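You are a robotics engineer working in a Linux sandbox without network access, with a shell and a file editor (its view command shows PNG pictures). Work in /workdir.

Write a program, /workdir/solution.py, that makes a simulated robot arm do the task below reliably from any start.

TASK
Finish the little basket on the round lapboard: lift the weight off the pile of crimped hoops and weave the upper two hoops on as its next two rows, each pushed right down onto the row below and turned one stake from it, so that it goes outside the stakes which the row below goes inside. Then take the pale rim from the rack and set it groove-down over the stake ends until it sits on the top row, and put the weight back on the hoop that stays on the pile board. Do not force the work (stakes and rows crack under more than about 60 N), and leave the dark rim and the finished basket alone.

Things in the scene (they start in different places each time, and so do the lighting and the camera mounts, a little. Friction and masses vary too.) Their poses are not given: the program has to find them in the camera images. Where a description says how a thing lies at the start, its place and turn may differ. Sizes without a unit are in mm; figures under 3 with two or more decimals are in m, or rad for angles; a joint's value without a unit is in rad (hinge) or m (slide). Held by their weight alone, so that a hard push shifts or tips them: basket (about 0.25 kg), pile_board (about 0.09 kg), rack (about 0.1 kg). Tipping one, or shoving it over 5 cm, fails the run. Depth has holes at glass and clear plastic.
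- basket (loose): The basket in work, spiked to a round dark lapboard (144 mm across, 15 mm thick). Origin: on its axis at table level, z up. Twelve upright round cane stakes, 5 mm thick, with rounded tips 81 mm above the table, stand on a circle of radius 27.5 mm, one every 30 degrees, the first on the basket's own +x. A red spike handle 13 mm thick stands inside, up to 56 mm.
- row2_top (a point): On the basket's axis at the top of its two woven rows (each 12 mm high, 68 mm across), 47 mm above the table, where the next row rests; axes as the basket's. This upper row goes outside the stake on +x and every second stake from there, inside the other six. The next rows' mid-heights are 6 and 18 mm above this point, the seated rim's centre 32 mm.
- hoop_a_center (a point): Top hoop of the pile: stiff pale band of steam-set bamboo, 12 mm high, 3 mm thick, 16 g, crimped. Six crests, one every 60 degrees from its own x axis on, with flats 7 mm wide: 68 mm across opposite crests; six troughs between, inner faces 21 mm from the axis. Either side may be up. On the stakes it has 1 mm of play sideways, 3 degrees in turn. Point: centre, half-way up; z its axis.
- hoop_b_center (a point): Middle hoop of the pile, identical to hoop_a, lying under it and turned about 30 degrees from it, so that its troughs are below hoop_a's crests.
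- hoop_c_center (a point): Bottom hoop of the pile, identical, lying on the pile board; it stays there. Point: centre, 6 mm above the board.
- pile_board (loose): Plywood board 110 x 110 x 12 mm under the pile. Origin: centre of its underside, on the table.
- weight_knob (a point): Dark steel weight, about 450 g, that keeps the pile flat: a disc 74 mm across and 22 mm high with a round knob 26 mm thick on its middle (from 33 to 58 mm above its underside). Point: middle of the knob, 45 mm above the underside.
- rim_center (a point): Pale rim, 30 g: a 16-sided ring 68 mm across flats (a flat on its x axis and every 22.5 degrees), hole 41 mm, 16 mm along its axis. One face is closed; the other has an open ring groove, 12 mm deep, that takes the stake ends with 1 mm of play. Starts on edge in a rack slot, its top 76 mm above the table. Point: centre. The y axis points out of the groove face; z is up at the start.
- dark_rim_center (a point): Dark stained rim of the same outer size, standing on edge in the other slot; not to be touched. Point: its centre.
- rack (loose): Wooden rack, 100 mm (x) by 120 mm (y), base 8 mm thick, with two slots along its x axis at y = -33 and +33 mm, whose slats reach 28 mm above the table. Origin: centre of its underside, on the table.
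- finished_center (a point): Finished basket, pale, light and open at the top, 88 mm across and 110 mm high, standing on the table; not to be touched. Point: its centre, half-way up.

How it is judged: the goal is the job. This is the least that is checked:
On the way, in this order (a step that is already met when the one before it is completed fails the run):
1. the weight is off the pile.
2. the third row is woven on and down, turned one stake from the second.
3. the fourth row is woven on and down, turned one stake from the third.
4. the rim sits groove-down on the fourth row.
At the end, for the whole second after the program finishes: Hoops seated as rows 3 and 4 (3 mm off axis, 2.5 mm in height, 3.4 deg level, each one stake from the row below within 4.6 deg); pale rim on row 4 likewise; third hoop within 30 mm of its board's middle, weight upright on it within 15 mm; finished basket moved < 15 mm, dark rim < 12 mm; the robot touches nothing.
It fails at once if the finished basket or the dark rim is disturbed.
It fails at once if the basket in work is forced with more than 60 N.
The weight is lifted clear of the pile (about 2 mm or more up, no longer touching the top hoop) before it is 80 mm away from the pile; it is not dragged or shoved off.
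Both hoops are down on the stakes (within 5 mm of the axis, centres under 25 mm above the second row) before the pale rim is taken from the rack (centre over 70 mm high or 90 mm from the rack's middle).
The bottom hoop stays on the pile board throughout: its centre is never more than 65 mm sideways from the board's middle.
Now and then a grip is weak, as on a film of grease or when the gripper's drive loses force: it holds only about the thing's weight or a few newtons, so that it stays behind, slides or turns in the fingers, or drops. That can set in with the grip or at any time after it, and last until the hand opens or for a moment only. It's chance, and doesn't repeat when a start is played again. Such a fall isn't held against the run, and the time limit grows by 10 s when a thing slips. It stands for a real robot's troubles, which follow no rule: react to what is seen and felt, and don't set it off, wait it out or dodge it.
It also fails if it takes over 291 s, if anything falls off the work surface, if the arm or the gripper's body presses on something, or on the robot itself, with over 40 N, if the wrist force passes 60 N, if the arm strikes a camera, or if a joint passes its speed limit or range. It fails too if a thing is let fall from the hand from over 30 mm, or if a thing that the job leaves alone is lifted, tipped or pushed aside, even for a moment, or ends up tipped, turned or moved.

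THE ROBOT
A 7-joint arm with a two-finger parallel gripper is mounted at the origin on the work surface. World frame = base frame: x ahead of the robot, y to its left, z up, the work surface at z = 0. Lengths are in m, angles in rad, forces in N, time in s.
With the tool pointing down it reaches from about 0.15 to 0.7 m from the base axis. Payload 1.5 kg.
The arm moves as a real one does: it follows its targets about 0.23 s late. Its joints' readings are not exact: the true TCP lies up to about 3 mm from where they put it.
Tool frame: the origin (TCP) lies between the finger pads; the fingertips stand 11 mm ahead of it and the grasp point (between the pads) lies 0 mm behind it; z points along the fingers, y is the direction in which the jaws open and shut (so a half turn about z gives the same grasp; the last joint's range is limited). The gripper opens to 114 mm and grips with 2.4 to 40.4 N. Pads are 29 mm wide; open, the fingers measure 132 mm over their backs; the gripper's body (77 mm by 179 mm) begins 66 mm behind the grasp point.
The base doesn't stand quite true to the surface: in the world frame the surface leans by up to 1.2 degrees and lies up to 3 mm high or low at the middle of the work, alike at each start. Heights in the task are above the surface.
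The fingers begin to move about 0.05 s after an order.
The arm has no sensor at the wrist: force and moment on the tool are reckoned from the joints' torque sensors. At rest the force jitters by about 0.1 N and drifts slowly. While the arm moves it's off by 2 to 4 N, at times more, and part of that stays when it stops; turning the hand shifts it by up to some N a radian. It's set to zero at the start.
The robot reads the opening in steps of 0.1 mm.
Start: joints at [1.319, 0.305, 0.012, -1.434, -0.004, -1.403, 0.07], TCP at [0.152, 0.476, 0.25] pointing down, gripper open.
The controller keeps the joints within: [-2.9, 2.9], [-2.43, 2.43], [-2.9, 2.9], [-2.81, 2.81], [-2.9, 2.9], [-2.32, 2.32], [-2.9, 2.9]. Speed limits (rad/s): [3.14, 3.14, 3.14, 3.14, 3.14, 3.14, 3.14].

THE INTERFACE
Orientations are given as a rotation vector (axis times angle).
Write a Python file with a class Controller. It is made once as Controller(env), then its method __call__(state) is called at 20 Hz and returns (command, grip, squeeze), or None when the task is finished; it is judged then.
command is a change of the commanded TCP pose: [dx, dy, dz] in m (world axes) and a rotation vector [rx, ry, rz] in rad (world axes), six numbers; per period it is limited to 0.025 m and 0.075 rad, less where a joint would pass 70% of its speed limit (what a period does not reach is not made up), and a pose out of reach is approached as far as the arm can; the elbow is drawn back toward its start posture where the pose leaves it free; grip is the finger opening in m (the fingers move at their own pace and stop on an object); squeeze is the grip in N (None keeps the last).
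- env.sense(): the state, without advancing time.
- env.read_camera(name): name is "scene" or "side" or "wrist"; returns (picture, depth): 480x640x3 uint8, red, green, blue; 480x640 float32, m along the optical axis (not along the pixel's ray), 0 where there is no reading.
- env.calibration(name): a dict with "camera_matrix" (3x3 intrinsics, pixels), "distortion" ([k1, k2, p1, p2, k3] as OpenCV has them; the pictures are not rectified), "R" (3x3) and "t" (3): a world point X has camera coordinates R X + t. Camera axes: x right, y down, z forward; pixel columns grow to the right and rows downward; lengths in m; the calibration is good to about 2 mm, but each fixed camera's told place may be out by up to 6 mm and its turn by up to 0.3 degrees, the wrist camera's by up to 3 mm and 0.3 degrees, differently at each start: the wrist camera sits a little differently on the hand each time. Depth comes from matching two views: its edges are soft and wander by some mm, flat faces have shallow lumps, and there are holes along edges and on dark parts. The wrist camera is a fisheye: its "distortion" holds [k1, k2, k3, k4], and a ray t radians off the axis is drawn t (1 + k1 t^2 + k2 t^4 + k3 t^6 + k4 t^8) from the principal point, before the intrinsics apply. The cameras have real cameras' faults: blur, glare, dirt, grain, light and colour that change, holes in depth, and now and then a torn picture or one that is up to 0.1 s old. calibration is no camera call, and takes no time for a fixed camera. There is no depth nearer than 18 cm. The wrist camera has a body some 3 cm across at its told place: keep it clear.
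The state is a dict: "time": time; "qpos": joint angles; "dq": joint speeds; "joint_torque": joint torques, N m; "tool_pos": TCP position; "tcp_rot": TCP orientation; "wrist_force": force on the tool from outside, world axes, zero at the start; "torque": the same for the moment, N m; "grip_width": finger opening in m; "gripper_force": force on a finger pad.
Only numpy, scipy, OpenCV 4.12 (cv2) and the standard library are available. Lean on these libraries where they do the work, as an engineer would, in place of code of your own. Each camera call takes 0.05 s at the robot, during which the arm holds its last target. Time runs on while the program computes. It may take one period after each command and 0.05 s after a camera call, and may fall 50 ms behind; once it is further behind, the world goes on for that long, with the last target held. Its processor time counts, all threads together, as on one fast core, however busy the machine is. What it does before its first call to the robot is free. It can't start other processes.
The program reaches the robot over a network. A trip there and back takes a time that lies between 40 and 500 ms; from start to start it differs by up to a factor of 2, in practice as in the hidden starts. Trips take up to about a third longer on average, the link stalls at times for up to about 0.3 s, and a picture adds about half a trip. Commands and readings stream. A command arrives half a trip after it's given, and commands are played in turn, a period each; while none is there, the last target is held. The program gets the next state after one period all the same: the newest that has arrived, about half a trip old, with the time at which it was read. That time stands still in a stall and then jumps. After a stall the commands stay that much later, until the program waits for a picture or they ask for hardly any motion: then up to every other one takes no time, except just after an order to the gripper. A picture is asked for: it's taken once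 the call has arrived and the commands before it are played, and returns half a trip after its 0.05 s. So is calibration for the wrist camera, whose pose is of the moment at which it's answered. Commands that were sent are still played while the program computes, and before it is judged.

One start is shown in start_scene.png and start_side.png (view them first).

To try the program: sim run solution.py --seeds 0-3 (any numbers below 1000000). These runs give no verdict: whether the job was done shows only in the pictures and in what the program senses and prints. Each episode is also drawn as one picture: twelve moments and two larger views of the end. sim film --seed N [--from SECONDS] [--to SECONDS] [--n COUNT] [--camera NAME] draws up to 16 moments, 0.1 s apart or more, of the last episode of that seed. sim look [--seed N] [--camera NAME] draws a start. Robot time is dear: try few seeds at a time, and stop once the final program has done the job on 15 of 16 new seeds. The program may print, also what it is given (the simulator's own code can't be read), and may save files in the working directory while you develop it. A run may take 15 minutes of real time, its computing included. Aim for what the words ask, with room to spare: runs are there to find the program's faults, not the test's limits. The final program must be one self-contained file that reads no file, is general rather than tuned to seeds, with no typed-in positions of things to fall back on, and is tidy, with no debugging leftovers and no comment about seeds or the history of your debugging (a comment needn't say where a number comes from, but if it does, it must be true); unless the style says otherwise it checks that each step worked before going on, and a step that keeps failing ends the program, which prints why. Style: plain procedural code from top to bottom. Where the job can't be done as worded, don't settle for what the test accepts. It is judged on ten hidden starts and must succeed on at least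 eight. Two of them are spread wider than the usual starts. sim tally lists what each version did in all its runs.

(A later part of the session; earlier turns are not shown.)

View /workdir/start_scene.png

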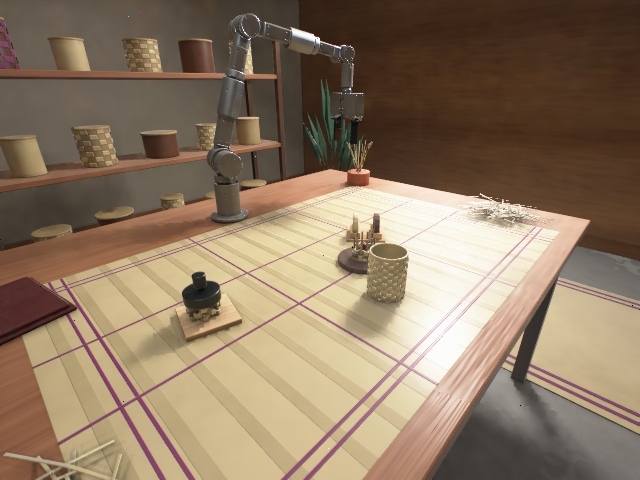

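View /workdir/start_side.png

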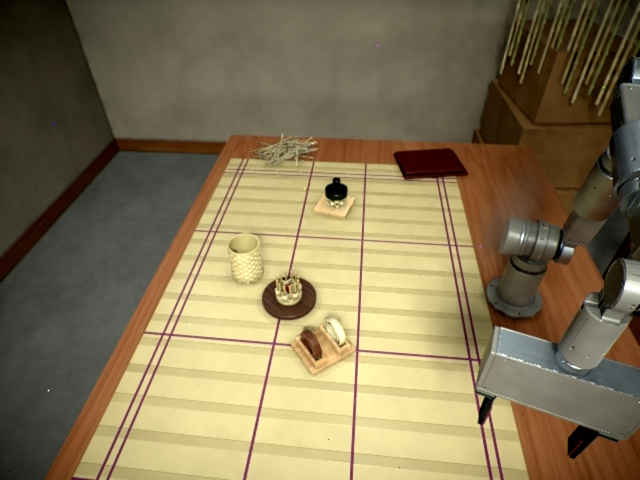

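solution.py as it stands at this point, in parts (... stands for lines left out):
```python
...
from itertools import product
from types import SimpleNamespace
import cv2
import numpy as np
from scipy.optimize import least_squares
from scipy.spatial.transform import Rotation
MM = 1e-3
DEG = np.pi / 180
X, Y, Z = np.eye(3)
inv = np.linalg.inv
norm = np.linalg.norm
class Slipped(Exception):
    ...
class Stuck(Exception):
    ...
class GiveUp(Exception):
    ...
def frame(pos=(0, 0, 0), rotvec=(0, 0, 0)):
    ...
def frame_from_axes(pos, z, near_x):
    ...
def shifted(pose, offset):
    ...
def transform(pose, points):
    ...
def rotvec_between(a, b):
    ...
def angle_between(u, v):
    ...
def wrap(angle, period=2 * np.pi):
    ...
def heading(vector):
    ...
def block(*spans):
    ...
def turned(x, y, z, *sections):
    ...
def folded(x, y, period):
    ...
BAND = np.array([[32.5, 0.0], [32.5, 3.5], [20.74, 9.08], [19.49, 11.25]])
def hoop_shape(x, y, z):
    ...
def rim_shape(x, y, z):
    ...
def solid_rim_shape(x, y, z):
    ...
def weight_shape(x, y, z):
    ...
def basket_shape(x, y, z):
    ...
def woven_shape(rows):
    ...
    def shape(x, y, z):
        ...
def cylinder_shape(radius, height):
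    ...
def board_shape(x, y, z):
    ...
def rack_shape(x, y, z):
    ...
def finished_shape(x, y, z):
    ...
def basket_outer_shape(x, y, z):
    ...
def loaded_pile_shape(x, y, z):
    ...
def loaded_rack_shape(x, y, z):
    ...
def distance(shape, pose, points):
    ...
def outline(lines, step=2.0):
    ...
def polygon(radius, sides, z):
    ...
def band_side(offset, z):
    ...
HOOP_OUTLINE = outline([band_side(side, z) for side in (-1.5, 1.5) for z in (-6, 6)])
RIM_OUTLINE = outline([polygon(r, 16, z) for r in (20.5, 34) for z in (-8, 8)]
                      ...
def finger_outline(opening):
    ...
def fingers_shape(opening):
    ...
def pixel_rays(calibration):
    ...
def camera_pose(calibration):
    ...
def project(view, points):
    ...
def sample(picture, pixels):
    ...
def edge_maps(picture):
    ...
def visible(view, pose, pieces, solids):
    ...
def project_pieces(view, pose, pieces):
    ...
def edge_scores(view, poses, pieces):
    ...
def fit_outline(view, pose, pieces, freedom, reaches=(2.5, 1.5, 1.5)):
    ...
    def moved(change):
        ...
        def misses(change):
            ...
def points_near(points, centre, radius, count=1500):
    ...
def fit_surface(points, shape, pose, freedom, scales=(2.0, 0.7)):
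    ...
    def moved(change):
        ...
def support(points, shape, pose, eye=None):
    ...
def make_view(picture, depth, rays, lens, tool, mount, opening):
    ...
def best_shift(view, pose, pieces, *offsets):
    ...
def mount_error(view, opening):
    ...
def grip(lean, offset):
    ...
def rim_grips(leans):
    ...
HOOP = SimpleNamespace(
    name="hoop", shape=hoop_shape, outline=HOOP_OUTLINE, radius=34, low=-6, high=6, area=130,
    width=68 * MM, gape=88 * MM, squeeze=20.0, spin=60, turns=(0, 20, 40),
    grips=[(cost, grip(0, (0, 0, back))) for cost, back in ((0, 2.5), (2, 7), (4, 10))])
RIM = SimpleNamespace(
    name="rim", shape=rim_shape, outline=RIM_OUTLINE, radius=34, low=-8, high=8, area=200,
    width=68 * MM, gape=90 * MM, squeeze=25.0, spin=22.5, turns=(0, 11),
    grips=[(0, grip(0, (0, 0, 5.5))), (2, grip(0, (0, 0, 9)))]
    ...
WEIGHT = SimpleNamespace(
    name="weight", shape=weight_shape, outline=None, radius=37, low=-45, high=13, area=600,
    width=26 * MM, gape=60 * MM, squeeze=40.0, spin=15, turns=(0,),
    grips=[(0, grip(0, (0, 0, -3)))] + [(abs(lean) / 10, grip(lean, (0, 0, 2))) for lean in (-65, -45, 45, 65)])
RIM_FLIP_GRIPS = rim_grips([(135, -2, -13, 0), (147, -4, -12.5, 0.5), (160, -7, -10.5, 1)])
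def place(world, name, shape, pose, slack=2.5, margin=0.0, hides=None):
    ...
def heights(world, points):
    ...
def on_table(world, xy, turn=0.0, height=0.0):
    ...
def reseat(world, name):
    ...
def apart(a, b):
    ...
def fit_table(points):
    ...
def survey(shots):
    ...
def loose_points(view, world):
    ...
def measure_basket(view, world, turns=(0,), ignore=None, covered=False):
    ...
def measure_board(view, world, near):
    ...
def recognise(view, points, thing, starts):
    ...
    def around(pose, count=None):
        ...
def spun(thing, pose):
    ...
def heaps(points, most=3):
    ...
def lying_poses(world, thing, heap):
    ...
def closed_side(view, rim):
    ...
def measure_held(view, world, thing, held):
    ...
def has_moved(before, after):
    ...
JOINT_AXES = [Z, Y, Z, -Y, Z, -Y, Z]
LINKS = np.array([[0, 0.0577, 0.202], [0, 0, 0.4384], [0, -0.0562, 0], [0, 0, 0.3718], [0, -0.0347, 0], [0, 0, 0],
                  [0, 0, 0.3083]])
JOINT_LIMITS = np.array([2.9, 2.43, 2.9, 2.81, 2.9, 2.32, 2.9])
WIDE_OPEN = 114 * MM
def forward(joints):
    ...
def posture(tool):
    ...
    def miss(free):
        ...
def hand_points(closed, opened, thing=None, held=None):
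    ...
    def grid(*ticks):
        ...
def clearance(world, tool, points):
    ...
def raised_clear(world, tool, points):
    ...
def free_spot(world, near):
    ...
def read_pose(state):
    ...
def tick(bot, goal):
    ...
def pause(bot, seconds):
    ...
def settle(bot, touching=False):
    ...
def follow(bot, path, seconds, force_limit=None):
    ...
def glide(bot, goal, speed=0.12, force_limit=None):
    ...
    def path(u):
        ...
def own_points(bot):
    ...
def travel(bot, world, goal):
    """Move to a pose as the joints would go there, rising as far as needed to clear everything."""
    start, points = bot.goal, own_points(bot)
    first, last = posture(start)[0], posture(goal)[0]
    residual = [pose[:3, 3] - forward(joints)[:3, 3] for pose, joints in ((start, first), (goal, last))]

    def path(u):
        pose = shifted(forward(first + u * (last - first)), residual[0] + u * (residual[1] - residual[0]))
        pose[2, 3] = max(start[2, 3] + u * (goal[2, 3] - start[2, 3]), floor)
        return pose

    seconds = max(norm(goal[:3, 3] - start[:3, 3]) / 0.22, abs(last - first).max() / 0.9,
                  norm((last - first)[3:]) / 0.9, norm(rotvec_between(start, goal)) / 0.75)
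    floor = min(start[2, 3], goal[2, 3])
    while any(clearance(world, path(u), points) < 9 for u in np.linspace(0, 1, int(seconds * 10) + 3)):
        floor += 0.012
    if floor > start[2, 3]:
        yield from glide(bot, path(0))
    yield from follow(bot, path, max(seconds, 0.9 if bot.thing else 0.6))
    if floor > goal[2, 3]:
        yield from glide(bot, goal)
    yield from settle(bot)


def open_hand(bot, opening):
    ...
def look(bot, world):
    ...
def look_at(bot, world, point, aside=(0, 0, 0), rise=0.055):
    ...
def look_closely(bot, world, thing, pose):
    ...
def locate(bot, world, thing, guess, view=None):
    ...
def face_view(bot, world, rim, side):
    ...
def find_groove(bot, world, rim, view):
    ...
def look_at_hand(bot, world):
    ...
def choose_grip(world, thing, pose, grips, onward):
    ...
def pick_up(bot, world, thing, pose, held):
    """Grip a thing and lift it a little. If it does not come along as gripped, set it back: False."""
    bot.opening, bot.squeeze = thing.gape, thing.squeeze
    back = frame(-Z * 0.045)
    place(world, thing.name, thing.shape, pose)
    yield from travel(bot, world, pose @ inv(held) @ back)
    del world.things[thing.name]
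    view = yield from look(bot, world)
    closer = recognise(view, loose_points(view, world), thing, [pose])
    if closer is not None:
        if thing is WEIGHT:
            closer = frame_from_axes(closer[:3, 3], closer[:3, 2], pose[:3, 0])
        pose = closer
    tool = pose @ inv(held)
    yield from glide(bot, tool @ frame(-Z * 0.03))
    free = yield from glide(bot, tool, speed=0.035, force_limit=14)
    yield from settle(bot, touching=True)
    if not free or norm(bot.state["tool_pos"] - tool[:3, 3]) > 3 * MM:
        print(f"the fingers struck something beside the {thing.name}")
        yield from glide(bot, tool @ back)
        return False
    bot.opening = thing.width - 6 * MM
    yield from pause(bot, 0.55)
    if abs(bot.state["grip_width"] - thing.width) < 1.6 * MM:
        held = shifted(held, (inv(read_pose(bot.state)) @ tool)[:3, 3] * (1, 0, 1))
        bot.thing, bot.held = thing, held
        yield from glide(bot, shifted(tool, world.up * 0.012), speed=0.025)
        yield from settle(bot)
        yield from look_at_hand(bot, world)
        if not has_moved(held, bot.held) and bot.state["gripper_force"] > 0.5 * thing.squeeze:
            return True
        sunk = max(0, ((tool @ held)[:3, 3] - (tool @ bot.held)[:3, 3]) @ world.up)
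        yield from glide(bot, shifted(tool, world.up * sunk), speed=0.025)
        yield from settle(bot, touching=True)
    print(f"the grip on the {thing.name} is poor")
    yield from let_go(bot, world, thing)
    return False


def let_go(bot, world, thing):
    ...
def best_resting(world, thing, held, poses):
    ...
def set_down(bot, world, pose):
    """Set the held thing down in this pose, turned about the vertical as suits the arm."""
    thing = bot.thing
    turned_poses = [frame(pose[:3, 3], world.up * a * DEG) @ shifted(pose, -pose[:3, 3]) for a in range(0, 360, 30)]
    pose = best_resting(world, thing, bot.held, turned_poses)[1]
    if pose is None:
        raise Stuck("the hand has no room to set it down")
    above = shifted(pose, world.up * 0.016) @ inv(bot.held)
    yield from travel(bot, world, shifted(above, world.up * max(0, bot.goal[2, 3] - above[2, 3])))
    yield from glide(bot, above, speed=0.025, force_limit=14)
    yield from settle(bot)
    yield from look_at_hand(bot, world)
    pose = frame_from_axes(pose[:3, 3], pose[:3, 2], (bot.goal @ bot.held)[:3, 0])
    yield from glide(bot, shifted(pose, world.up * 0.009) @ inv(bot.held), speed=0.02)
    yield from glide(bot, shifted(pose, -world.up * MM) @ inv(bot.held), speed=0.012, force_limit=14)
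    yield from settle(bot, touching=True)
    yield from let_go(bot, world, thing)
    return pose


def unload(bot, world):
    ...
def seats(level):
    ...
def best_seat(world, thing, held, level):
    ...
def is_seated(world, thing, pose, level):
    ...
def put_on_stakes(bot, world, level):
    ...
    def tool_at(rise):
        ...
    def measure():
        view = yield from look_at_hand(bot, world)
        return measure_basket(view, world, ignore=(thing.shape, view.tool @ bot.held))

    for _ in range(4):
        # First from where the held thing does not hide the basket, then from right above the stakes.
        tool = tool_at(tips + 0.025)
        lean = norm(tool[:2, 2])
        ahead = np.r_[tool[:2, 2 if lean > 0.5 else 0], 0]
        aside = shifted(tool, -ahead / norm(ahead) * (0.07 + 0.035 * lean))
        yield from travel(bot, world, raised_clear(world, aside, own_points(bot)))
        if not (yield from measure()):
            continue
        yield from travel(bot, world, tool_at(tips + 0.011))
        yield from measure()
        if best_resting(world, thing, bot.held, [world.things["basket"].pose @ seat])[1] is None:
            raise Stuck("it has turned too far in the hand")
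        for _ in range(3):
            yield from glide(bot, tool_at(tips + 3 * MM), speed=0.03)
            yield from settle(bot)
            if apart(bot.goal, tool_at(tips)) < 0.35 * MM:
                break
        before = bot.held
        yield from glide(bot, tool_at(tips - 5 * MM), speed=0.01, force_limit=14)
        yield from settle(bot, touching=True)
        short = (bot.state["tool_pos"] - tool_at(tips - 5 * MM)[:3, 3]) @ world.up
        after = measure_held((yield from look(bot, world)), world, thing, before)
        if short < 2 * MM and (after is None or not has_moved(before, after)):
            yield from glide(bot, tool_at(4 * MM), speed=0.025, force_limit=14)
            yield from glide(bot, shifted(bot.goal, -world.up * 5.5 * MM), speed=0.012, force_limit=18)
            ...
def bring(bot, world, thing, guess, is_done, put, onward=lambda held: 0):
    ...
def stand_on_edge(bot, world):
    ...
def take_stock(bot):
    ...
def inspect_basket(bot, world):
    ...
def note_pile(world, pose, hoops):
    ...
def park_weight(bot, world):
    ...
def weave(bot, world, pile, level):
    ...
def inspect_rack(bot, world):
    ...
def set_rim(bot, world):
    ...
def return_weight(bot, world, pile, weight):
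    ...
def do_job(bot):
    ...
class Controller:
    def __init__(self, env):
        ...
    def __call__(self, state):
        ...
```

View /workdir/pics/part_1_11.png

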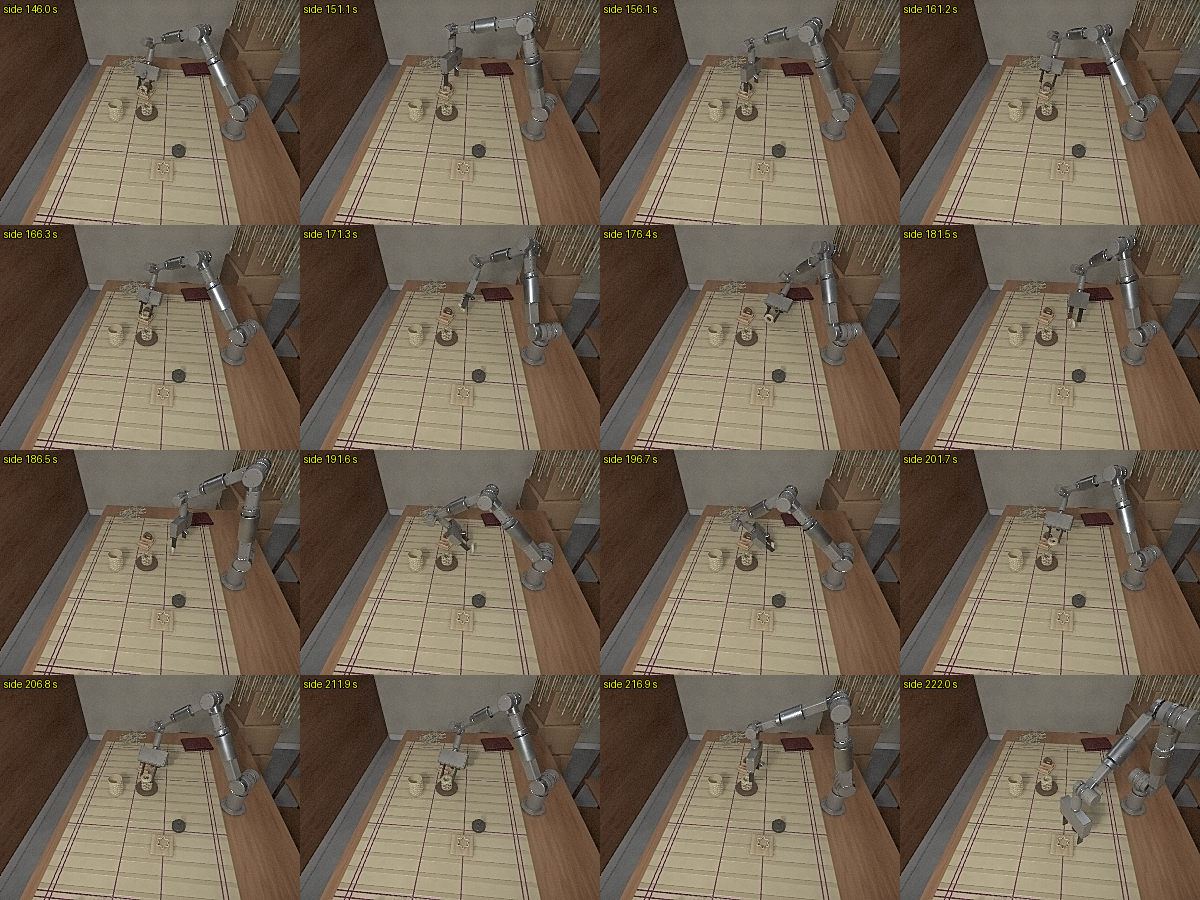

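```bash
cd /workdir; python3 - <<'E'
s=open('solution.py').read()
a='''speed=0.025, force_limit=14)
    yield from settle(bot)
    yield from look_at_hand'''
assert a in s
s=s.replace(a,a.replace("settle(bot)","settle(bot, touching=True)"))
open('solution.py','w').write(s)
E
cat > dev/mc.py <<'E'
import sys; sys.path.insert(0,'/workdir')
from solution import *
from multiprocessing import Pool
np.set_printoptions(precision=2,suppress=True,linewidth=200)
def one(seed):
    r=np.random.default_rng(seed); U=r.uniform
    while True:
        sg=r.choice([-1,1]); B=np.array([U(.40,.67),U(-.17,.17)]); P=np.array([U(.33,.65),sg*U(.12,.45)]); K=np.array([U(.33,.65),-sg*U(.15,.46)]); F=np.array([U(.58,.8),U(-.17,.17)])
        if norm(B-P)>.18 and norm(B-K)>.17 and min(norm(F-B),norm(F-K),norm(F-P))>.145 and max(norm(P),norm(K))<.73: break
    w=SimpleNamespace(plane=np.zeros(3),up=Z,things={},rows=[],clutter=np.array([[.2,-.7]])); ky=U(-1.2,1.2); out=[]
    place(w,'finished',finished_shape,on_table(w,F),16,12); rack=on_table(w,K,ky); place(w,'rack',loaded_rack_shape,rack,16,10); place(w,'basket',basket_shape,on_table(w,B,U(0,6)))
    pile=on_table(w,P,U(0,6)); place(w,'board',board_shape,pile); note_pile(w,pile,2)
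    bot=SimpleNamespace(mount=frame((.0825,-.0148,-.1544)),goal=frame_from_axes(np.r_[K,.13],-Z,np.r_[K,0]),thing=None,held=None,opening=.114)
    try:
        sp=free_spot(w,pile); 
        if norm(sp-P)>.2: out.append(f'far spot {norm(sp-P):.2f}')
        place(w,'weight',weight_shape,on_table(w,sp,height=.045),5,3)
        h,p=choose_grip(w,HOOP,pile@frame(Z*.042,Z*U(0,6)),HOOP.grips,lambda h:0)
        if posture(p@inv(h)@frame(-Z*.045))[1]==np.inf: out.append('hoop pre')
        if best_seat(w,HOOP,h,3)[1] is None: out.append('hoop seat')
        place(w,'basket',woven_shape([seats(3)[0],seats(4)[0]]),w.things['basket'].pose); note_pile(w,pile,1)
        sy,g=r.choice([-1,1],2); place(w,'rack',rack_shape,rack); place(w,'dark',solid_rim_shape,rack@frame_from_axes((0,-sy*.033,.042),Y,X),margin=7); rim=rack@frame_from_axes((0,sy*.033,.042),g*Y,X)
        if min(face_view(bot,w,rim,s)[0] for s in (-1,1))==np.inf: out.append('no face view')
        h,p=choose_grip(w,RIM,rim,RIM.grips,lambda held: best_seat(w,RIM,held,5)[0]+2*(held[0,2]<-.1))
        for n,t in (('pre',p@inv(h)@frame(-Z*.045)),('lift',shifted(p@inv(h),Z*.09))):
            if posture(t)[1]==np.inf: out.append(f'rim {n} {posture(t)[0]}')
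        e,s=best_seat(w,RIM,h,5); tool=shifted(s@inv(h),Z*.035); lean=norm(tool[:2,2]); ahead=np.r_[tool[:2,2 if lean>.5 else 0],0]
        a=raised_clear(w,shifted(tool,-ahead/norm(ahead)*(.07+.035*lean)),hand_points(.068,.068,RIM,h)) if 'viewpoint' not in globals() else viewpoint(w,tool,hand_points(.068,.068,RIM,h))
        if posture(a)[1]==np.inf: out.append(f'aside {posture(a)[0]}')
        if a[2,3]-tool[2,3]>.045: out.append(f'raised {a[2,3]-tool[2,3]:.2f} s{h[0,2]:.2f}')
        if clearance(w,shifted(tool,-Z*.014),hand_points(.068,.068,RIM,h))<9: out.append('hover tight')
    except GiveUp as e: out.append(str(e))
    return out and f'{seed} B{B} K{K} r{norm(K):.2f} ky{ky:.1f} P{P} F{F} {out}'
with Pool(4) as p: R=[x for x in p.map(one,range(300)) if x]
print(len(R)); print('\n'.join(R))
E
OMP_NUM_THREADS=1 OPENBLAS_NUM_THREADS=1 python3 dev/mc.py
```

```text
205
0 B[ 0.47 -0.16] K[ 0.62 -0.34] r0.71 ky1.0 P[0.34 0.39] F[0.74 0.01] ['hover tight']
1 B[ 0.55 -0.08] K[0.5  0.19] r0.53 ky0.3 P[ 0.38 -0.44] F[0.72 0.09] ['hover tight']
3 B[ 0.43 -0.04] K[0.52 0.38] r0.64 ky0.4 P[ 0.5  -0.26] F[ 0.79 -0.07] ['hover tight']
4 B[0.45 0.04] K[ 0.54 -0.19] r0.58 ky0.0 P[0.56 0.43] F[ 0.69 -0.  ] ['hover tight']
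5 B[0.62 0.01] K[ 0.45 -0.28] r0.53 ky1.2 P[0.42 0.14] F[ 0.59 -0.15] ['hover tight']
6 B[ 0.49 -0.04] K[0.53 0.36] r0.64 ky-0.9 P[ 0.45 -0.45] F[0.65 0.06] ['rim pre [ 0.65  1.25  0.   -0.21 -0.01 -2.   -0.02]', 'rim lift [ 0.65  1.17  0.   -0.24 -0.01 -2.04 -0.02]', 'hover tight']
7 B[ 0.53 -0.07] K[ 0.47 -0.31] r0.56 ky0.7 P[0.42 0.2 ] F[0.7  0.17] ['hover tight']
8 B[ 0.5  -0.01] K[ 0.35 -0.45] r0.57 ky-0.9 P[0.56 0.41] F[0.74 0.17] ['hover tight']
9 B[0.42 0.15] K[0.39 0.33] r0.51 ky-0.8 P[ 0.57 -0.23] F[ 0.71 -0.08] ['aside [ 0.9   1.11  0.   -1.03 -0.63 -2.11 -0.54]', 'hover tight']
10 B[0.46 0.11] K[ 0.37 -0.36] r0.52 ky1.1 P[0.38 0.29] F[ 0.77 -0.03] ['hover tight']
12 B[ 0.66 -0.11] K[ 0.4  -0.36] r0.54 ky0.9 P[0.39 0.24] F[0.61 0.13] ['hover tight']
13 B[ 0.62 -0.  ] K[ 0.64 -0.32] r0.72 ky-1.1 P[0.41 0.38] F[0.74 0.17] ['hover tight']
14 B[0.5  0.07] K[0.51 0.39] r0.64 ky0.2 P[ 0.61 -0.33] F[ 0.74 -0.01] ['rim pre [ 1.01  1.45  0.   -0.05 -0.62 -2.17 -0.96]']
15 B[0.66 0.1 ] K[ 0.63 -0.16] r0.65 ky-0.6 P[0.6 0.3] F[ 0.78 -0.04] ['hover tight']
16 B[ 0.52 -0.14] K[ 0.34 -0.42] r0.54 ky0.7 P[0.44 0.33] F[ 0.77 -0.15] ['hover tight']
17 B[ 0.4  -0.11] K[ 0.51 -0.29] r0.59 ky-0.2 P[0.38 0.27] F[0.78 0.11] ['hover tight']
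19 B[0.65 0.15] K[0.53 0.37] r0.64 ky-0.1 P[ 0.47 -0.26] F[ 0.72 -0.02] ['hover tight']
20 B[ 0.52 -0.13] K[ 0.35 -0.18] r0.40 ky-0.1 P[0.5  0.26] F[0.8  0.07] ['aside [-0.68  1.24  0.   -0.5   0.81 -2.2  -2.21]', 'hover tight']
21 B[ 0.58 -0.1 ] K[ 0.4  -0.41] r0.57 ky-0.8 P[0.55 0.45] F[ 0.73 -0.09] ['hover tight']
22 B[0.55 0.04] K[0.44 0.22] r0.49 ky-1.0 P[ 0.35 -0.28] F[ 0.76 -0.03] ['hover tight']
23 B[0.57 0.08] K[0.5  0.41] r0.65 ky0.8 P[ 0.34 -0.34] F[ 0.79 -0.17] ['hover tight']
24 B[0.62 0.07] K[0.34 0.4 ] r0.52 ky-0.4 P[ 0.46 -0.43] F[ 0.71 -0.16] ['hover tight']
26 B[ 0.46 -0.15] K[ 0.51 -0.35] r0.61 ky-0.8 P[0.56 0.39] F[0.62 0.02] ['hover tight']
27 B[ 0.48 -0.13] K[0.58 0.15] r0.60 ky1.1 P[ 0.43 -0.43] F[ 0.62 -0.07] ['hover tight']
28 B[0.64 0.09] K[ 0.44 -0.42] r0.61 ky0.7 P[0.34 0.14] F[0.79 0.01] ['hover tight']
31 B[0.42 0.06] K[ 0.34 -0.17] r0.38 ky-0.5 P[0.48 0.34] F[0.62 0.16] ['hover tight']
32 B[ 0.52 -0.06] K[0.62 0.28] r0.68 ky-0.8 P[ 0.5  -0.32] F[ 0.7  -0.03] ['hover tight']
33 B[0.55 0.14] K[ 0.44 -0.38] r0.59 ky0.0 P[0.41 0.31] F[ 0.7 -0.1] ['hover tight']
34 B[ 0.64 -0.09] K[0.58 0.42] r0.72 ky1.1 P[ 0.54 -0.28] F[0.78 0.01] ['hover tight']
35 B[0.52 0.15] K[0.33 0.29] r0.44 ky1.0 P[ 0.63 -0.15] F[0.78 0.11] ['hover tight']
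36 B[0.51 0.13] K[0.49 0.32] r0.59 ky-0.9 P[ 0.46 -0.35] F[ 0.77 -0.09] ['hover tight']
37 B[ 0.42 -0.06] K[0.46 0.46] r0.65 ky-0.4 P[ 0.49 -0.33] F[ 0.75 -0.17] ['there is no way to grip the rim as it lies']
38 B[0.47 0.07] K[0.34 0.41] r0.53 ky-0.0 P[ 0.53 -0.43] F[ 0.69 -0.02] ['hover tight']
41 B[ 0.55 -0.05] K[ 0.43 -0.25] r0.50 ky0.6 P[0.56 0.41] F[0.64 0.12] ['hover tight']
43 B[ 0.41 -0.16] K[ 0.4  -0.38] r0.56 ky-0.1 P[0.6  0.31] F[ 0.64 -0.03] ['hover tight']
46 B[ 0.42 -0.08] K[ 0.36 -0.35] r0.50 ky0.6 P[0.53 0.43] F[0.75 0.  ] ['hover tight']
47 B[ 0.6  -0.01] K[0.43 0.21] r0.48 ky-0.8 P[ 0.36 -0.44] F[0.77 0.  ] ['hover tight']
49 B[ 0.56 -0.04] K[0.33 0.39] r0.51 ky-0.9 P[ 0.53 -0.34] F[0.8 0. ] ['hover tight']
51 B[ 0.48 -0.08] K[0.4 0.4] r0.57 ky-0.0 P[ 0.4  -0.38] F[ 0.74 -0.03] ['rim pre [ 1.08  1.31  0.   -0.34 -0.41 -2.18 -0.59]', 'rim lift [ 1.06  1.13  0.   -0.56 -0.41 -2.13 -0.59]']
55 B[ 0.64 -0.1 ] K[ 0.57 -0.37] r0.68 ky-0.0 P[0.4  0.28] F[ 0.79 -0.15] ['hover tight']
56 B[0.4  0.16] K[0.41 0.34] r0.53 ky-0.6 P[ 0.56 -0.3 ] F[0.66 0.03] ['hover tight']
58 B[0.65 0.01] K[0.47 0.23] r0.52 ky0.9 P[ 0.42 -0.43] F[0.7  0.15] ['hover tight']
59 B[ 0.62 -0.13] K[ 0.38 -0.15] r0.41 ky1.0 P[0.45 0.18] F[ 0.79 -0.13] ['hover tight']
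60 B[0.49 0.06] K[0.58 0.34] r0.67 ky-0.7 P[ 0.34 -0.31] F[0.71 0.01] ['hover tight']
62 B[0.6 0.1] K[0.63 0.31] r0.70 ky-0.6 P[ 0.42 -0.35] F[0.77 0.11] ['hover tight']
63 B[ 0.52 -0.1 ] K[0.56 0.3 ] r0.64 ky1.2 P[ 0.63 -0.29] F[ 0.67 -0.04] ['hover tight']
64 B[ 0.54 -0.15] K[ 0.36 -0.46] r0.58 ky-1.1 P[0.43 0.4 ] F[ 0.72 -0.12] ['hover tight']
65 B[ 0.4  -0.06] K[0.49 0.27] r0.56 ky-0.0 P[ 0.34 -0.43] F[0.77 0.04] ['hover tight']
66 B[0.58 0.08] K[0.57 0.45] r0.73 ky0.3 P[ 0.4  -0.27] F[0.76 0.11] ['hover tight']
67 B[0.43 0.  ] K[ 0.47 -0.25] r0.53 ky1.0 P[0.43 0.32] F[ 0.66 -0.14] ['hover tight']
68 B[ 0.45 -0.11] K[0.5  0.25] r0.56 ky0.2 P[ 0.57 -0.43] F[ 0.58 -0.03] ['hover tight']
70 B[0.46 0.04] K[ 0.43 -0.17] r0.46 ky-0.3 P[0.63 0.24] F[ 0.75 -0.12] ['hover tight']
71 B[0.41 0.1 ] K[0.54 0.43] r0.69 ky1.0 P[ 0.45 -0.22] F[0.63 0.02] ['rim pre [ 0.42  1.4   0.    0.05  0.58 -2.08  1.19]', 'rim lift [ 0.45  1.33  0.    0.05  0.61 -2.13  1.26]', 'hover tight']
72 B[ 0.4  -0.09] K[ 0.43 -0.33] r0.54 ky1.1 P[0.37 0.36] F[ 0.59 -0.07] ['hover tight']
75 B[0.44 0.06] K[ 0.57 -0.44] r0.72 ky-1.2 P[0.55 0.43] F[0.79 0.12] ['rim pre [-0.47  1.28  0.   -0.23 -0.38 -1.92 -0.95]', 'rim lift [-0.49  1.21  0.   -0.24 -0.39 -1.97 -1.  ]', 'hover tight']
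77 B[ 0.64 -0.11] K[0.45 0.19] r0.49 ky-1.0 P[ 0.44 -0.24] F[0.62 0.09] ['hover tight']
82 B[0.44 0.01] K[ 0.36 -0.18] r0.40 ky-0.9 P[0.45 0.4 ] F[0.69 0.09] ['hover tight']
83 B[0.41 0.04] K[ 0.41 -0.43] r0.59 ky0.2 P[0.43 0.23] F[ 0.67 -0.04] ['hover tight']
84 B[ 0.43 -0.03] K[0.44 0.23] r0.50 ky-0.7 P[ 0.58 -0.4 ] F[ 0.74 -0.06] ['rim pre [ 0.68  1.16  0.   -0.64 -0.19 -2.11 -0.26]', 'rim lift [ 0.67  1.01  0.   -0.79 -0.19 -2.11 -0.27]']
86 B[ 0.49 -0.12] K[ 0.45 -0.45] r0.64 ky0.6 P[0.42 0.23] F[0.72 0.12] ['hover tight']
87 B[ 0.61 -0.11] K[ 0.39 -0.32] r0.50 ky-0.5 P[0.48 0.26] F[0.69 0.08] ['hover tight']
89 B[ 0.47 -0.07] K[0.44 0.27] r0.52 ky-1.0 P[ 0.57 -0.23] F[0.65 0.02] ['hover tight']
90 B[0.58 0.01] K[ 0.37 -0.37] r0.52 ky-1.2 P[0.46 0.35] F[ 0.77 -0.03] ['hover tight']
91 B[0.65 0.11] K[ 0.62 -0.24] r0.66 ky0.2 P[0.42 0.4 ] F[ 0.78 -0.03] ['hover tight']
92 B[ 0.41 -0.12] K[ 0.47 -0.29] r0.55 ky-1.1 P[0.39 0.28] F[ 0.73 -0.06] ['hover tight']
93 B[ 0.55 -0.01] K[ 0.35 -0.45] r0.57 ky-1.1 P[0.47 0.34] F[0.68 0.09] ['hover tight']
94 B[0.61 0.08] K[0.41 0.32] r0.53 ky1.1 P[ 0.34 -0.23] F[ 0.78 -0.07] ['hover tight']
97 B[0.59 0.15] K[ 0.6  -0.17] r0.62 ky-0.5 P[0.38 0.25] F[ 0.79 -0.17] ['hover tight']
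99 B[0.55 0.  ] K[ 0.51 -0.24] r0.56 ky0.3 P[0.64 0.32] F[ 0.7  -0.01] ['hover tight']
100 B[ 0.56 -0.07] K[ 0.52 -0.39] r0.65 ky-0.7 P[0.34 0.44] F[0.78 0.06] ['hover tight']
102 B[0.56 0.11] K[0.48 0.43] r0.64 ky-0.6 P[ 0.43 -0.35] F[0.7  0.17] ['hover tight']
104 B[ 0.59 -0.1 ] K[ 0.57 -0.38] r0.68 ky0.8 P[0.37 0.24] F[0.67 0.05] ['hover tight']
105 B[ 0.67 -0.14] K[0.4  0.42] r0.58 ky-0.5 P[ 0.49 -0.25] F[0.7  0.04] ['hover tight']
108 B[ 0.46 -0.03] K[ 0.61 -0.38] r0.72 ky0.5 P[0.5  0.31] F[0.64 0.01] ['hover tight']
110 B[ 0.51 -0.05] K[0.42 0.37] r0.56 ky-0.8 P[ 0.51 -0.41] F[0.79 0.14] ['hover tight']
111 B[0.45 0.  ] K[0.36 0.4 ] r0.54 ky-0.7 P[ 0.54 -0.37] F[ 0.79 -0.09] ['hover tight']
112 B[0.63 0.1 ] K[0.49 0.41] r0.64 ky0.5 P[ 0.34 -0.15] F[ 0.64 -0.06] ['aside [ 0.62  1.5   0.   -0.07 -0.92 -2.24  2.04]', 'hover tight']
113 B[ 0.59 -0.  ] K[0.38 0.24] r0.45 ky0.7 P[ 0.53 -0.21] F[0.74 0.11] ['hover tight']
114 B[ 0.44 -0.02] K[0.54 0.28] r0.61 ky-0.9 P[ 0.56 -0.32] F[0.69 0.13] ['aside [-0.53  1.12  0.   -0.9   0.72 -2.18 -2.47]', 'hover tight']
115 B[ 0.52 -0.12] K[ 0.37 -0.28] r0.47 ky0.8 P[0.39 0.27] F[0.73 0.04] ['rim lift [-0.63  0.96  0.   -0.86  0.08 -2.1   0.1 ]']
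116 B[0.6  0.07] K[0.41 0.35] r0.54 ky-0.1 P[ 0.48 -0.21] F[ 0.69 -0.1 ] ['hover tight']
121 B[0.48 0.11] K[0.58 0.29] r0.65 ky-1.1 P[ 0.52 -0.32] F[ 0.67 -0.1 ] ['hover tight']
122 B[ 0.45 -0.04] K[ 0.49 -0.39] r0.63 ky1.0 P[0.4  0.39] F[0.6  0.14] ['hover tight']
124 B[0.61 0.16] K[ 0.63 -0.21] r0.66 ky-0.4 P[0.57 0.34] F[ 0.71 -0.02] ['hover tight']
125 B[ 0.53 -0.04] K[0.58 0.39] r0.70 ky-0.9 P[ 0.39 -0.15] F[ 0.77 -0.06] ['hover tight']
126 B[0.62 0.05] K[ 0.39 -0.4 ] r0.56 ky-0.0 P[0.42 0.31] F[ 0.66 -0.11] ['hover tight']
127 B[ 0.46 -0.07] K[ 0.52 -0.45] r0.68 ky-1.1 P[0.62 0.22] F[ 0.76 -0.08] ['hover tight']
128 B[ 0.53 -0.02] K[ 0.52 -0.44] r0.68 ky-0.2 P[0.46 0.15] F[0.77 0.  ] ['hover tight']
129 B[0.46 0.14] K[ 0.58 -0.43] r0.73 ky-0.5 P[0.62 0.38] F[0.66 0.14] ['hover tight']
130 B[ 0.4  -0.03] K[0.39 0.45] r0.59 ky-0.4 P[ 0.57 -0.35] F[ 0.69 -0.01] ['hover tight']
131 B[ 0.52 -0.05] K[ 0.53 -0.39] r0.66 ky0.8 P[0.41 0.13] F[ 0.76 -0.05] ['hover tight']
132 B[0.62 0.08] K[ 0.53 -0.32] r0.61 ky-0.5 P[0.61 0.4 ] F[0.79 0.16] ['hover tight']
136 B[ 0.42 -0.13] K[ 0.49 -0.44] r0.66 ky0.7 P[0.45 0.4 ] F[ 0.63 -0.11] ['rim pre [-0.71  1.35  0.    0.    0.04 -2.09  0.14]', 'rim lift [-0.71  1.29  0.    0.    0.04 -2.15  0.14]', 'hover tight']
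137 B[ 0.47 -0.02] K[0.48 0.33] r0.58 ky-0.0 P[ 0.53 -0.27] F[ 0.66 -0.15] ['hover tight']
138 B[ 0.47 -0.04] K[ 0.46 -0.27] r0.53 ky1.0 P[0.5  0.39] F[0.76 0.11] ['hover tight']
140 B[0.57 0.07] K[ 0.51 -0.3 ] r0.59 ky1.2 P[0.4  0.32] F[ 0.63 -0.11] ['hover tight']
141 B[ 0.67 -0.17] K[0.52 0.27] r0.59 ky0.7 P[ 0.39 -0.3 ] F[0.64 0.01] ['hover tight']
142 B[0.52 0.02] K[0.53 0.38] r0.65 ky-1.0 P[ 0.59 -0.19] F[0.64 0.11] ['hover tight']
145 B[0.47 0.13] K[ 0.55 -0.23] r0.60 ky1.0 P[0.4  0.41] F[ 0.75 -0.08] ['hover tight']
147 B[0.61 0.05] K[0.42 0.18] r0.46 ky-1.0 P[ 0.51 -0.38] F[ 0.73 -0.03] ['hover tight']
149 B[ 0.47 -0.09] K[0.39 0.3 ] r0.50 ky-0.1 P[ 0.57 -0.27] F[0.8  0.07] ['hover tight']
150 B[0.65 0.1 ] K[ 0.56 -0.41] r0.69 ky-0.4 P[0.44 0.35] F[ 0.6  -0.06] ['rim pre [-0.95  1.31  0.   -0.25  0.72 -1.93  1.21]']
152 B[ 0.47 -0.15] K[ 0.58 -0.43] r0.73 ky0.4 P[0.5 0.3] F[ 0.66 -0.06] ['hover tight']
154 B[ 0.58 -0.1 ] K[0.36 0.31] r0.47 ky-0.7 P[ 0.39 -0.42] F[0.77 0.13] ['hover tight']
155 B[0.44 0.05] K[0.56 0.32] r0.64 ky-0.1 P[ 0.38 -0.43] F[ 0.76 -0.01] ['aside [-0.38  1.11  0.   -0.92  0.73 -2.16 -2.47]', 'hover tight']
156 B[ 0.4  -0.14] K[ 0.57 -0.44] r0.72 ky-1.0 P[0.35 0.2 ] F[ 0.74 -0.1 ] ['hover tight']
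157 B[0.42 0.13] K[0.56 0.4 ] r0.69 ky1.1 P[ 0.65 -0.2 ] F[0.61 0.09] ['hover tight']
164 B[ 0.42 -0.12] K[0.6  0.35] r0.70 ky1.1 P[ 0.61 -0.12] F[ 0.75 -0.02] ['hover tight']
165 B[0.51 0.04] K[0.59 0.2 ] r0.63 ky-0.4 P[ 0.43 -0.13] F[ 0.66 -0.06] ['hover tight']
166 B[0.45 0.07] K[ 0.55 -0.28] r0.62 ky1.0 P[0.4  0.43] F[ 0.61 -0.06] ['there is no way to grip the rim as it lies']
167 B[0.58 0.03] K[ 0.45 -0.27] r0.52 ky-0.5 P[0.38 0.38] F[0.76 0.14] ['hover tight']
168 B[0.54 0.09] K[ 0.52 -0.2 ] r0.55 ky1.2 P[0.36 0.33] F[0.68 0.14] ['hover tight']
171 B[ 0.56 -0.09] K[0.43 0.21] r0.48 ky1.2 P[ 0.58 -0.3 ] F[0.78 0.07] ['hover tight']
173 B[ 0.54 -0.07] K[ 0.53 -0.4 ] r0.66 ky1.1 P[0.49 0.23] F[0.63 0.13] ['hover tight']
174 B[0.62 0.14] K[0.5  0.45] r0.67 ky0.4 P[ 0.46 -0.16] F[0.78 0.12] ['hover tight']
175 B[0.45 0.1 ] K[0.51 0.4 ] r0.65 ky-0.6 P[ 0.44 -0.22] F[ 0.6  -0.15] ['hover tight']
177 B[0.48 0.03] K[ 0.38 -0.39] r0.55 ky0.3 P[0.5  0.39] F[ 0.78 -0.12] ['hover tight']
179 B[0.65 0.16] K[ 0.38 -0.25] r0.45 ky1.1 P[0.37 0.36] F[ 0.77 -0.04] ['aside [ 0.72  1.5   0.   -0.08 -0.97 -2.15  1.96]', 'hover tight']
180 B[0.58 0.02] K[0.5  0.24] r0.55 ky-0.7 P[ 0.4  -0.18] F[0.79 0.12] ['hover tight']
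182 B[ 0.49 -0.01] K[ 0.42 -0.33] r0.53 ky1.1 P[0.43 0.38] F[0.64 0.06] ['hover tight']
183 B[0.59 0.04] K[ 0.57 -0.4 ] r0.70 ky-0.2 P[0.58 0.41] F[0.78 0.02] ['hover tight']
184 B[0.56 0.13] K[0.41 0.27] r0.49 ky0.5 P[ 0.56 -0.38] F[ 0.67 -0.09] ['hover tight']
186 B[0.54 0.14] K[ 0.38 -0.45] r0.59 ky-0.4 P[0.4  0.39] F[ 0.71 -0.05] ['hover tight']
187 B[0.41 0.06] K[0.61 0.2 ] r0.64 ky0.4 P[ 0.49 -0.43] F[0.74 0.  ] ['hover tight']
188 B[0.47 0.08] K[ 0.59 -0.29] r0.65 ky-0.1 P[0.44 0.26] F[0.71 0.07] ['hover tight']
189 B[0.63 0.17] K[ 0.42 -0.22] r0.48 ky1.1 P[0.58 0.43] F[ 0.59 -0.04] ['hover tight']
191 B[ 0.65 -0.15] K[0.42 0.41] r0.59 ky0.0 P[ 0.38 -0.16] F[ 0.77 -0.06] ['hover tight']
192 B[0.43 0.16] K[0.59 0.32] r0.68 ky0.1 P[ 0.43 -0.25] F[0.75 0.16] ['hover tight']
193 B[ 0.56 -0.05] K[0.38 0.42] r0.57 ky0.8 P[ 0.54 -0.44] F[0.7 0.1] ['hover tight']
195 B[ 0.57 -0.04] K[0.55 0.39] r0.68 ky0.2 P[ 0.33 -0.44] F[0.7  0.03] ['hover tight']
196 B[0.66 0.15] K[ 0.54 -0.4 ] r0.67 ky0.5 P[0.6  0.32] F[ 0.68 -0.16] ['hover tight']
198 B[0.41 0.09] K[0.5  0.39] r0.64 ky-0.7 P[ 0.39 -0.29] F[ 0.62 -0.06] ['hover tight']
199 B[0.4  0.15] K[0.41 0.38] r0.56 ky-0.4 P[ 0.58 -0.37] F[ 0.59 -0.13] ['hover tight']
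200 B[ 0.6  -0.02] K[0.52 0.35] r0.63 ky0.8 P[ 0.42 -0.4 ] F[0.63 0.16] ['aside [-0.48  1.41  0.   -0.14  0.97 -2.26 -1.95]', 'hover tight']
202 B[0.52 0.11] K[0.47 0.32] r0.57 ky1.0 P[ 0.55 -0.22] F[ 0.76 -0.1 ] ['hover tight']
204 B[ 0.55 -0.11] K[0.55 0.38] r0.66 ky-0.2 P[ 0.49 -0.31] F[0.67 0.11] ['hover tight']
206 B[0.5  0.17] K[ 0.36 -0.41] r0.55 ky0.9 P[0.43 0.41] F[0.77 0.04] ['hover tight']
208 B[ 0.58 -0.1 ] K[ 0.58 -0.41] r0.71 ky-0.8 P[0.51 0.43] F[ 0.79 -0.08] ['hover tight']
209 B[0.56 0.06] K[ 0.57 -0.39] r0.69 ky-0.4 P[0.33 0.17] F[ 0.74 -0.13] ['hover tight']
211 B[0.67 0.16] K[0.49 0.23] r0.54 ky0.7 P[ 0.36 -0.2 ] F[ 0.71 -0.11] ['hover tight']
213 B[0.41 0.16] K[ 0.45 -0.24] r0.51 ky-0.5 P[0.59 0.22] F[ 0.8  -0.05] ['hover tight']
214 B[0.59 0.1 ] K[0.54 0.32] r0.63 ky-0.4 P[ 0.4  -0.42] F[ 0.74 -0.13] ['hover tight']
215 B[0.41 0.17] K[ 0.35 -0.29] r0.46 ky-0.4 P[0.6  0.29] F[0.71 0.13] ['hover tight']
216 B[ 0.43 -0.05] K[ 0.53 -0.44] r0.68 ky-0.2 P[0.47 0.34] F[ 0.7  -0.12] ['hover tight']
217 B[0.4  0.15] K[ 0.57 -0.16] r0.59 ky0.5 P[0.56 0.4 ] F[0.79 0.1 ] ['hover tight']
218 B[ 0.46 -0.16] K[0.39 0.45] r0.59 ky-0.5 P[ 0.48 -0.39] F[ 0.62 -0.13] ['aside [-0.75  1.31  0.   -0.48  0.83 -2.36 -2.28]', 'hover tight']
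220 B[0.45 0.13] K[ 0.57 -0.33] r0.66 ky-0.8 P[0.62 0.23] F[0.79 0.12] ['hover tight']
221 B[0.49 0.05] K[0.43 0.27] r0.51 ky-0.4 P[ 0.61 -0.4 ] F[ 0.8  -0.02] ['hover tight']
222 B[ 0.53 -0.04] K[0.36 0.3 ] r0.47 ky-0.6 P[ 0.36 -0.24] F[0.71 0.08] ['hover tight']
224 B[0.47 0.04] K[ 0.53 -0.23] r0.58 ky-0.8 P[0.37 0.38] F[ 0.78 -0.05] ['hover tight']
225 B[0.52 0.17] K[ 0.62 -0.27] r0.68 ky1.0 P[0.4  0.34] F[ 0.74 -0.05] ['aside [-0.14  1.39  0.   -0.26  1.02 -2.36 -2.03]', 'hover tight']
226 B[ 0.58 -0.03] K[ 0.4  -0.32] r0.51 ky1.0 P[0.51 0.36] F[0.69 0.09] ['hover tight']
227 B[ 0.53 -0.11] K[0.44 0.17] r0.47 ky-0.8 P[ 0.45 -0.4 ] F[ 0.79 -0.13] ['hover tight']
228 B[0.52 0.  ] K[ 0.43 -0.27] r0.51 ky1.2 P[0.42 0.37] F[ 0.79 -0.13] ['hover tight']
229 B[ 0.49 -0.06] K[0.35 0.23] r0.42 ky-1.1 P[ 0.58 -0.27] F[ 0.8 -0.1] ['aside [-0.54  1.18  0.   -0.65  0.71 -2.19 -2.36]', 'hover tight']
230 B[ 0.47 -0.17] K[ 0.47 -0.46] r0.66 ky0.7 P[0.56 0.44] F[ 0.58 -0.06] ['aside [-0.86  1.12  0.   -0.78  0.88 -2.19  0.88]', 'hover tight']
231 B[ 0.64 -0.12] K[0.47 0.35] r0.58 ky-0.7 P[ 0.46 -0.3 ] F[0.61 0.14] ['hover tight']
232 B[ 0.45 -0.08] K[ 0.53 -0.35] r0.64 ky0.7 P[0.58 0.23] F[ 0.77 -0.13] ['hover tight']
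233 B[0.49 0.06] K[0.6 0.2] r0.63 ky0.8 P[ 0.45 -0.16] F[ 0.78 -0.09] ['hover tight']
235 B[ 0.42 -0.15] K[ 0.44 -0.41] r0.60 ky0.7 P[0.36 0.42] F[0.66 0.04] ['hover tight']
236 B[ 0.56 -0.12] K[0.5  0.32] r0.59 ky-0.9 P[ 0.45 -0.3 ] F[0.72 0.14] ['hover tight']
237 B[ 0.54 -0.09] K[ 0.58 -0.35] r0.67 ky0.1 P[0.38 0.21] F[0.74 0.08] ['hover tight']
242 B[0.59 0.15] K[ 0.56 -0.41] r0.69 ky0.7 P[0.37 0.41] F[0.6 0. ] ['hover tight']
243 B[ 0.59 -0.16] K[0.63 0.34] r0.72 ky-0.1 P[ 0.63 -0.35] F[0.62 0.07] ['hover tight']
244 B[ 0.52 -0.05] K[ 0.34 -0.28] r0.44 ky0.3 P[0.54 0.2 ] F[0.61 0.06] ['hover tight']
245 B[ 0.45 -0.12] K[0.38 0.34] r0.51 ky-1.1 P[ 0.43 -0.37] F[0.71 0.14] ['hover tight']
247 B[0.6  0.03] K[0.44 0.31] r0.53 ky-0.3 P[ 0.51 -0.26] F[ 0.75 -0.17] ['hover tight']
248 B[ 0.6  -0.15] K[ 0.44 -0.42] r0.60 ky-0.4 P[0.58 0.37] F[ 0.71 -0.02] ['hover tight']
250 B[0.6  0.07] K[ 0.47 -0.38] r0.60 ky0.9 P[0.38 0.14] F[ 0.78 -0.08] ['hover tight']
252 B[0.48 0.05] K[0.43 0.39] r0.57 ky1.1 P[ 0.35 -0.18] F[0.59 0.15] ['hover tight']
254 B[0.54 0.08] K[0.48 0.43] r0.64 ky-1.1 P[ 0.39 -0.31] F[0.75 0.06] ['hover tight']
255 B[ 0.44 -0.06] K[ 0.43 -0.24] r0.50 ky0.2 P[0.57 0.19] F[0.78 0.04] ['hover tight']
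258 B[ 0.4  -0.03] K[ 0.59 -0.43] r0.73 ky0.4 P[0.35 0.37] F[ 0.75 -0.04] ['aside [-0.58  1.14  0.   -0.98  0.73 -2.24 -2.53]', 'hover tight']
259 B[0.41 0.02] K[ 0.6  -0.34] r0.69 ky0.6 P[0.53 0.31] F[ 0.74 -0.12] ['aside [-0.44  1.06  0.   -1.03  0.67 -2.13 -2.54]', 'hover tight']
260 B[0.59 0.07] K[ 0.35 -0.31] r0.47 ky-0.3 P[0.36 0.3 ] F[ 0.7  -0.15] ['hover tight']
261 B[0.44 0.13] K[0.62 0.27] r0.68 ky0.1 P[ 0.51 -0.38] F[0.7  0.05] ['hover tight']
262 B[0.56 0.13] K[ 0.34 -0.25] r0.43 ky-1.1 P[0.58 0.41] F[ 0.71 -0.02] ['hover tight']
263 B[ 0.51 -0.06] K[ 0.44 -0.43] r0.62 ky0.9 P[0.37 0.27] F[0.72 0.11] ['hover tight']
266 B[0.64 0.11] K[0.37 0.31] r0.48 ky-1.0 P[ 0.37 -0.3 ] F[ 0.67 -0.14] ['hover tight']
267 B[0.5  0.11] K[ 0.57 -0.32] r0.66 ky-0.8 P[0.34 0.3 ] F[ 0.78 -0.07] ['hover tight']
268 B[0.54 0.14] K[ 0.56 -0.32] r0.65 ky-0.3 P[0.52 0.41] F[ 0.62 -0.09] ['hover tight']
271 B[0.63 0.03] K[ 0.49 -0.25] r0.55 ky0.0 P[0.41 0.18] F[ 0.64 -0.14] ['hover tight']
273 B[0.54 0.16] K[ 0.35 -0.45] r0.57 ky0.1 P[0.39 0.29] F[0.71 0.16] ['hover tight']
274 B[ 0.46 -0.01] K[ 0.54 -0.16] r0.56 ky0.9 P[0.61 0.31] F[ 0.74 -0.15] ['hover tight']
275 B[ 0.57 -0.02] K[ 0.63 -0.31] r0.70 ky-0.6 P[0.37 0.25] F[ 0.74 -0.17] ['hover tight']
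276 B[ 0.42 -0.07] K[ 0.43 -0.29] r0.52 ky1.0 P[0.6  0.17] F[0.79 0.03] ['hover tight']
277 B[ 0.47 -0.02] K[0.51 0.19] r0.55 ky-0.4 P[ 0.34 -0.32] F[ 0.61 -0.  ] ['hover tight']
279 B[0.4  0.03] K[0.42 0.41] r0.59 ky0.4 P[ 0.49 -0.43] F[ 0.58 -0.02] ['hover tight']
280 B[ 0.41 -0.06] K[ 0.44 -0.35] r0.56 ky0.9 P[0.54 0.4 ] F[0.78 0.01] ['rim pre [-0.63  1.4   0.    0.    0.03 -2.35  0.05]', 'rim lift [-0.63  1.17  0.   -0.34  0.03 -2.24  0.04]', 'hover tight']
283 B[ 0.49 -0.01] K[0.46 0.43] r0.63 ky0.0 P[ 0.33 -0.33] F[0.66 0.12] ['hover tight']
284 B[0.4  0.04] K[0.52 0.35] r0.63 ky-0.5 P[ 0.63 -0.24] F[0.7  0.15] ['hover tight']
285 B[0.6  0.02] K[0.6  0.29] r0.67 ky-0.9 P[ 0.52 -0.18] F[ 0.71 -0.13] ['hover tight']
286 B[ 0.61 -0.14] K[0.61 0.27] r0.66 ky-0.9 P[ 0.42 -0.33] F[0.64 0.09] ['aside [-0.72  1.5   0.   -0.05  1.19 -2.24 -1.79]', 'hover tight']
287 B[0.46 0.06] K[ 0.56 -0.45] r0.72 ky-0.6 P[0.53 0.39] F[ 0.6  -0.17] ['hover tight']
288 B[0.5  0.14] K[0.36 0.27] r0.45 ky-1.0 P[ 0.61 -0.18] F[0.64 0.05] ['hover tight']
289 B[ 0.59 -0.01] K[ 0.36 -0.17] r0.39 ky0.7 P[0.43 0.23] F[0.66 0.15] ['aside [-0.52  1.31  0.   -0.46  1.04 -2.15 -2.05]', 'hover tight']
291 B[ 0.5  -0.04] K[ 0.37 -0.35] r0.51 ky0.0 P[0.39 0.2 ] F[0.66 0.03] ['hover tight']
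292 B[0.45 0.03] K[ 0.6  -0.25] r0.65 ky-0.3 P[0.43 0.3 ] F[ 0.73 -0.11] ['hover tight']
293 B[ 0.66 -0.09] K[0.61 0.23] r0.65 ky0.5 P[ 0.47 -0.28] F[0.59 0.08] ['hover tight']
294 B[0.52 0.01] K[0.52 0.25] r0.58 ky0.7 P[ 0.41 -0.31] F[0.67 0.13] ['hover tight']
295 B[0.63 0.13] K[0.44 0.44] r0.63 ky0.6 P[ 0.48 -0.33] F[ 0.77 -0.09] ['hover tight']
296 B[ 0.53 -0.08] K[0.45 0.39] r0.60 ky-0.0 P[ 0.37 -0.26] F[ 0.71 -0.08] ['hover tight']
297 B[ 0.46 -0.14] K[0.5  0.25] r0.56 ky0.2 P[ 0.37 -0.36] F[ 0.68 -0.12] ['hover tight']
298 B[ 0.42 -0.1 ] K[ 0.45 -0.32] r0.55 ky1.1 P[0.35 0.32] F[ 0.64 -0.1 ] ['hover tight']
299 B[0.52 0.14] K[0.58 0.38] r0.70 ky-1.0 P[ 0.56 -0.43] F[ 0.72 -0.13] ['hover tight']
```

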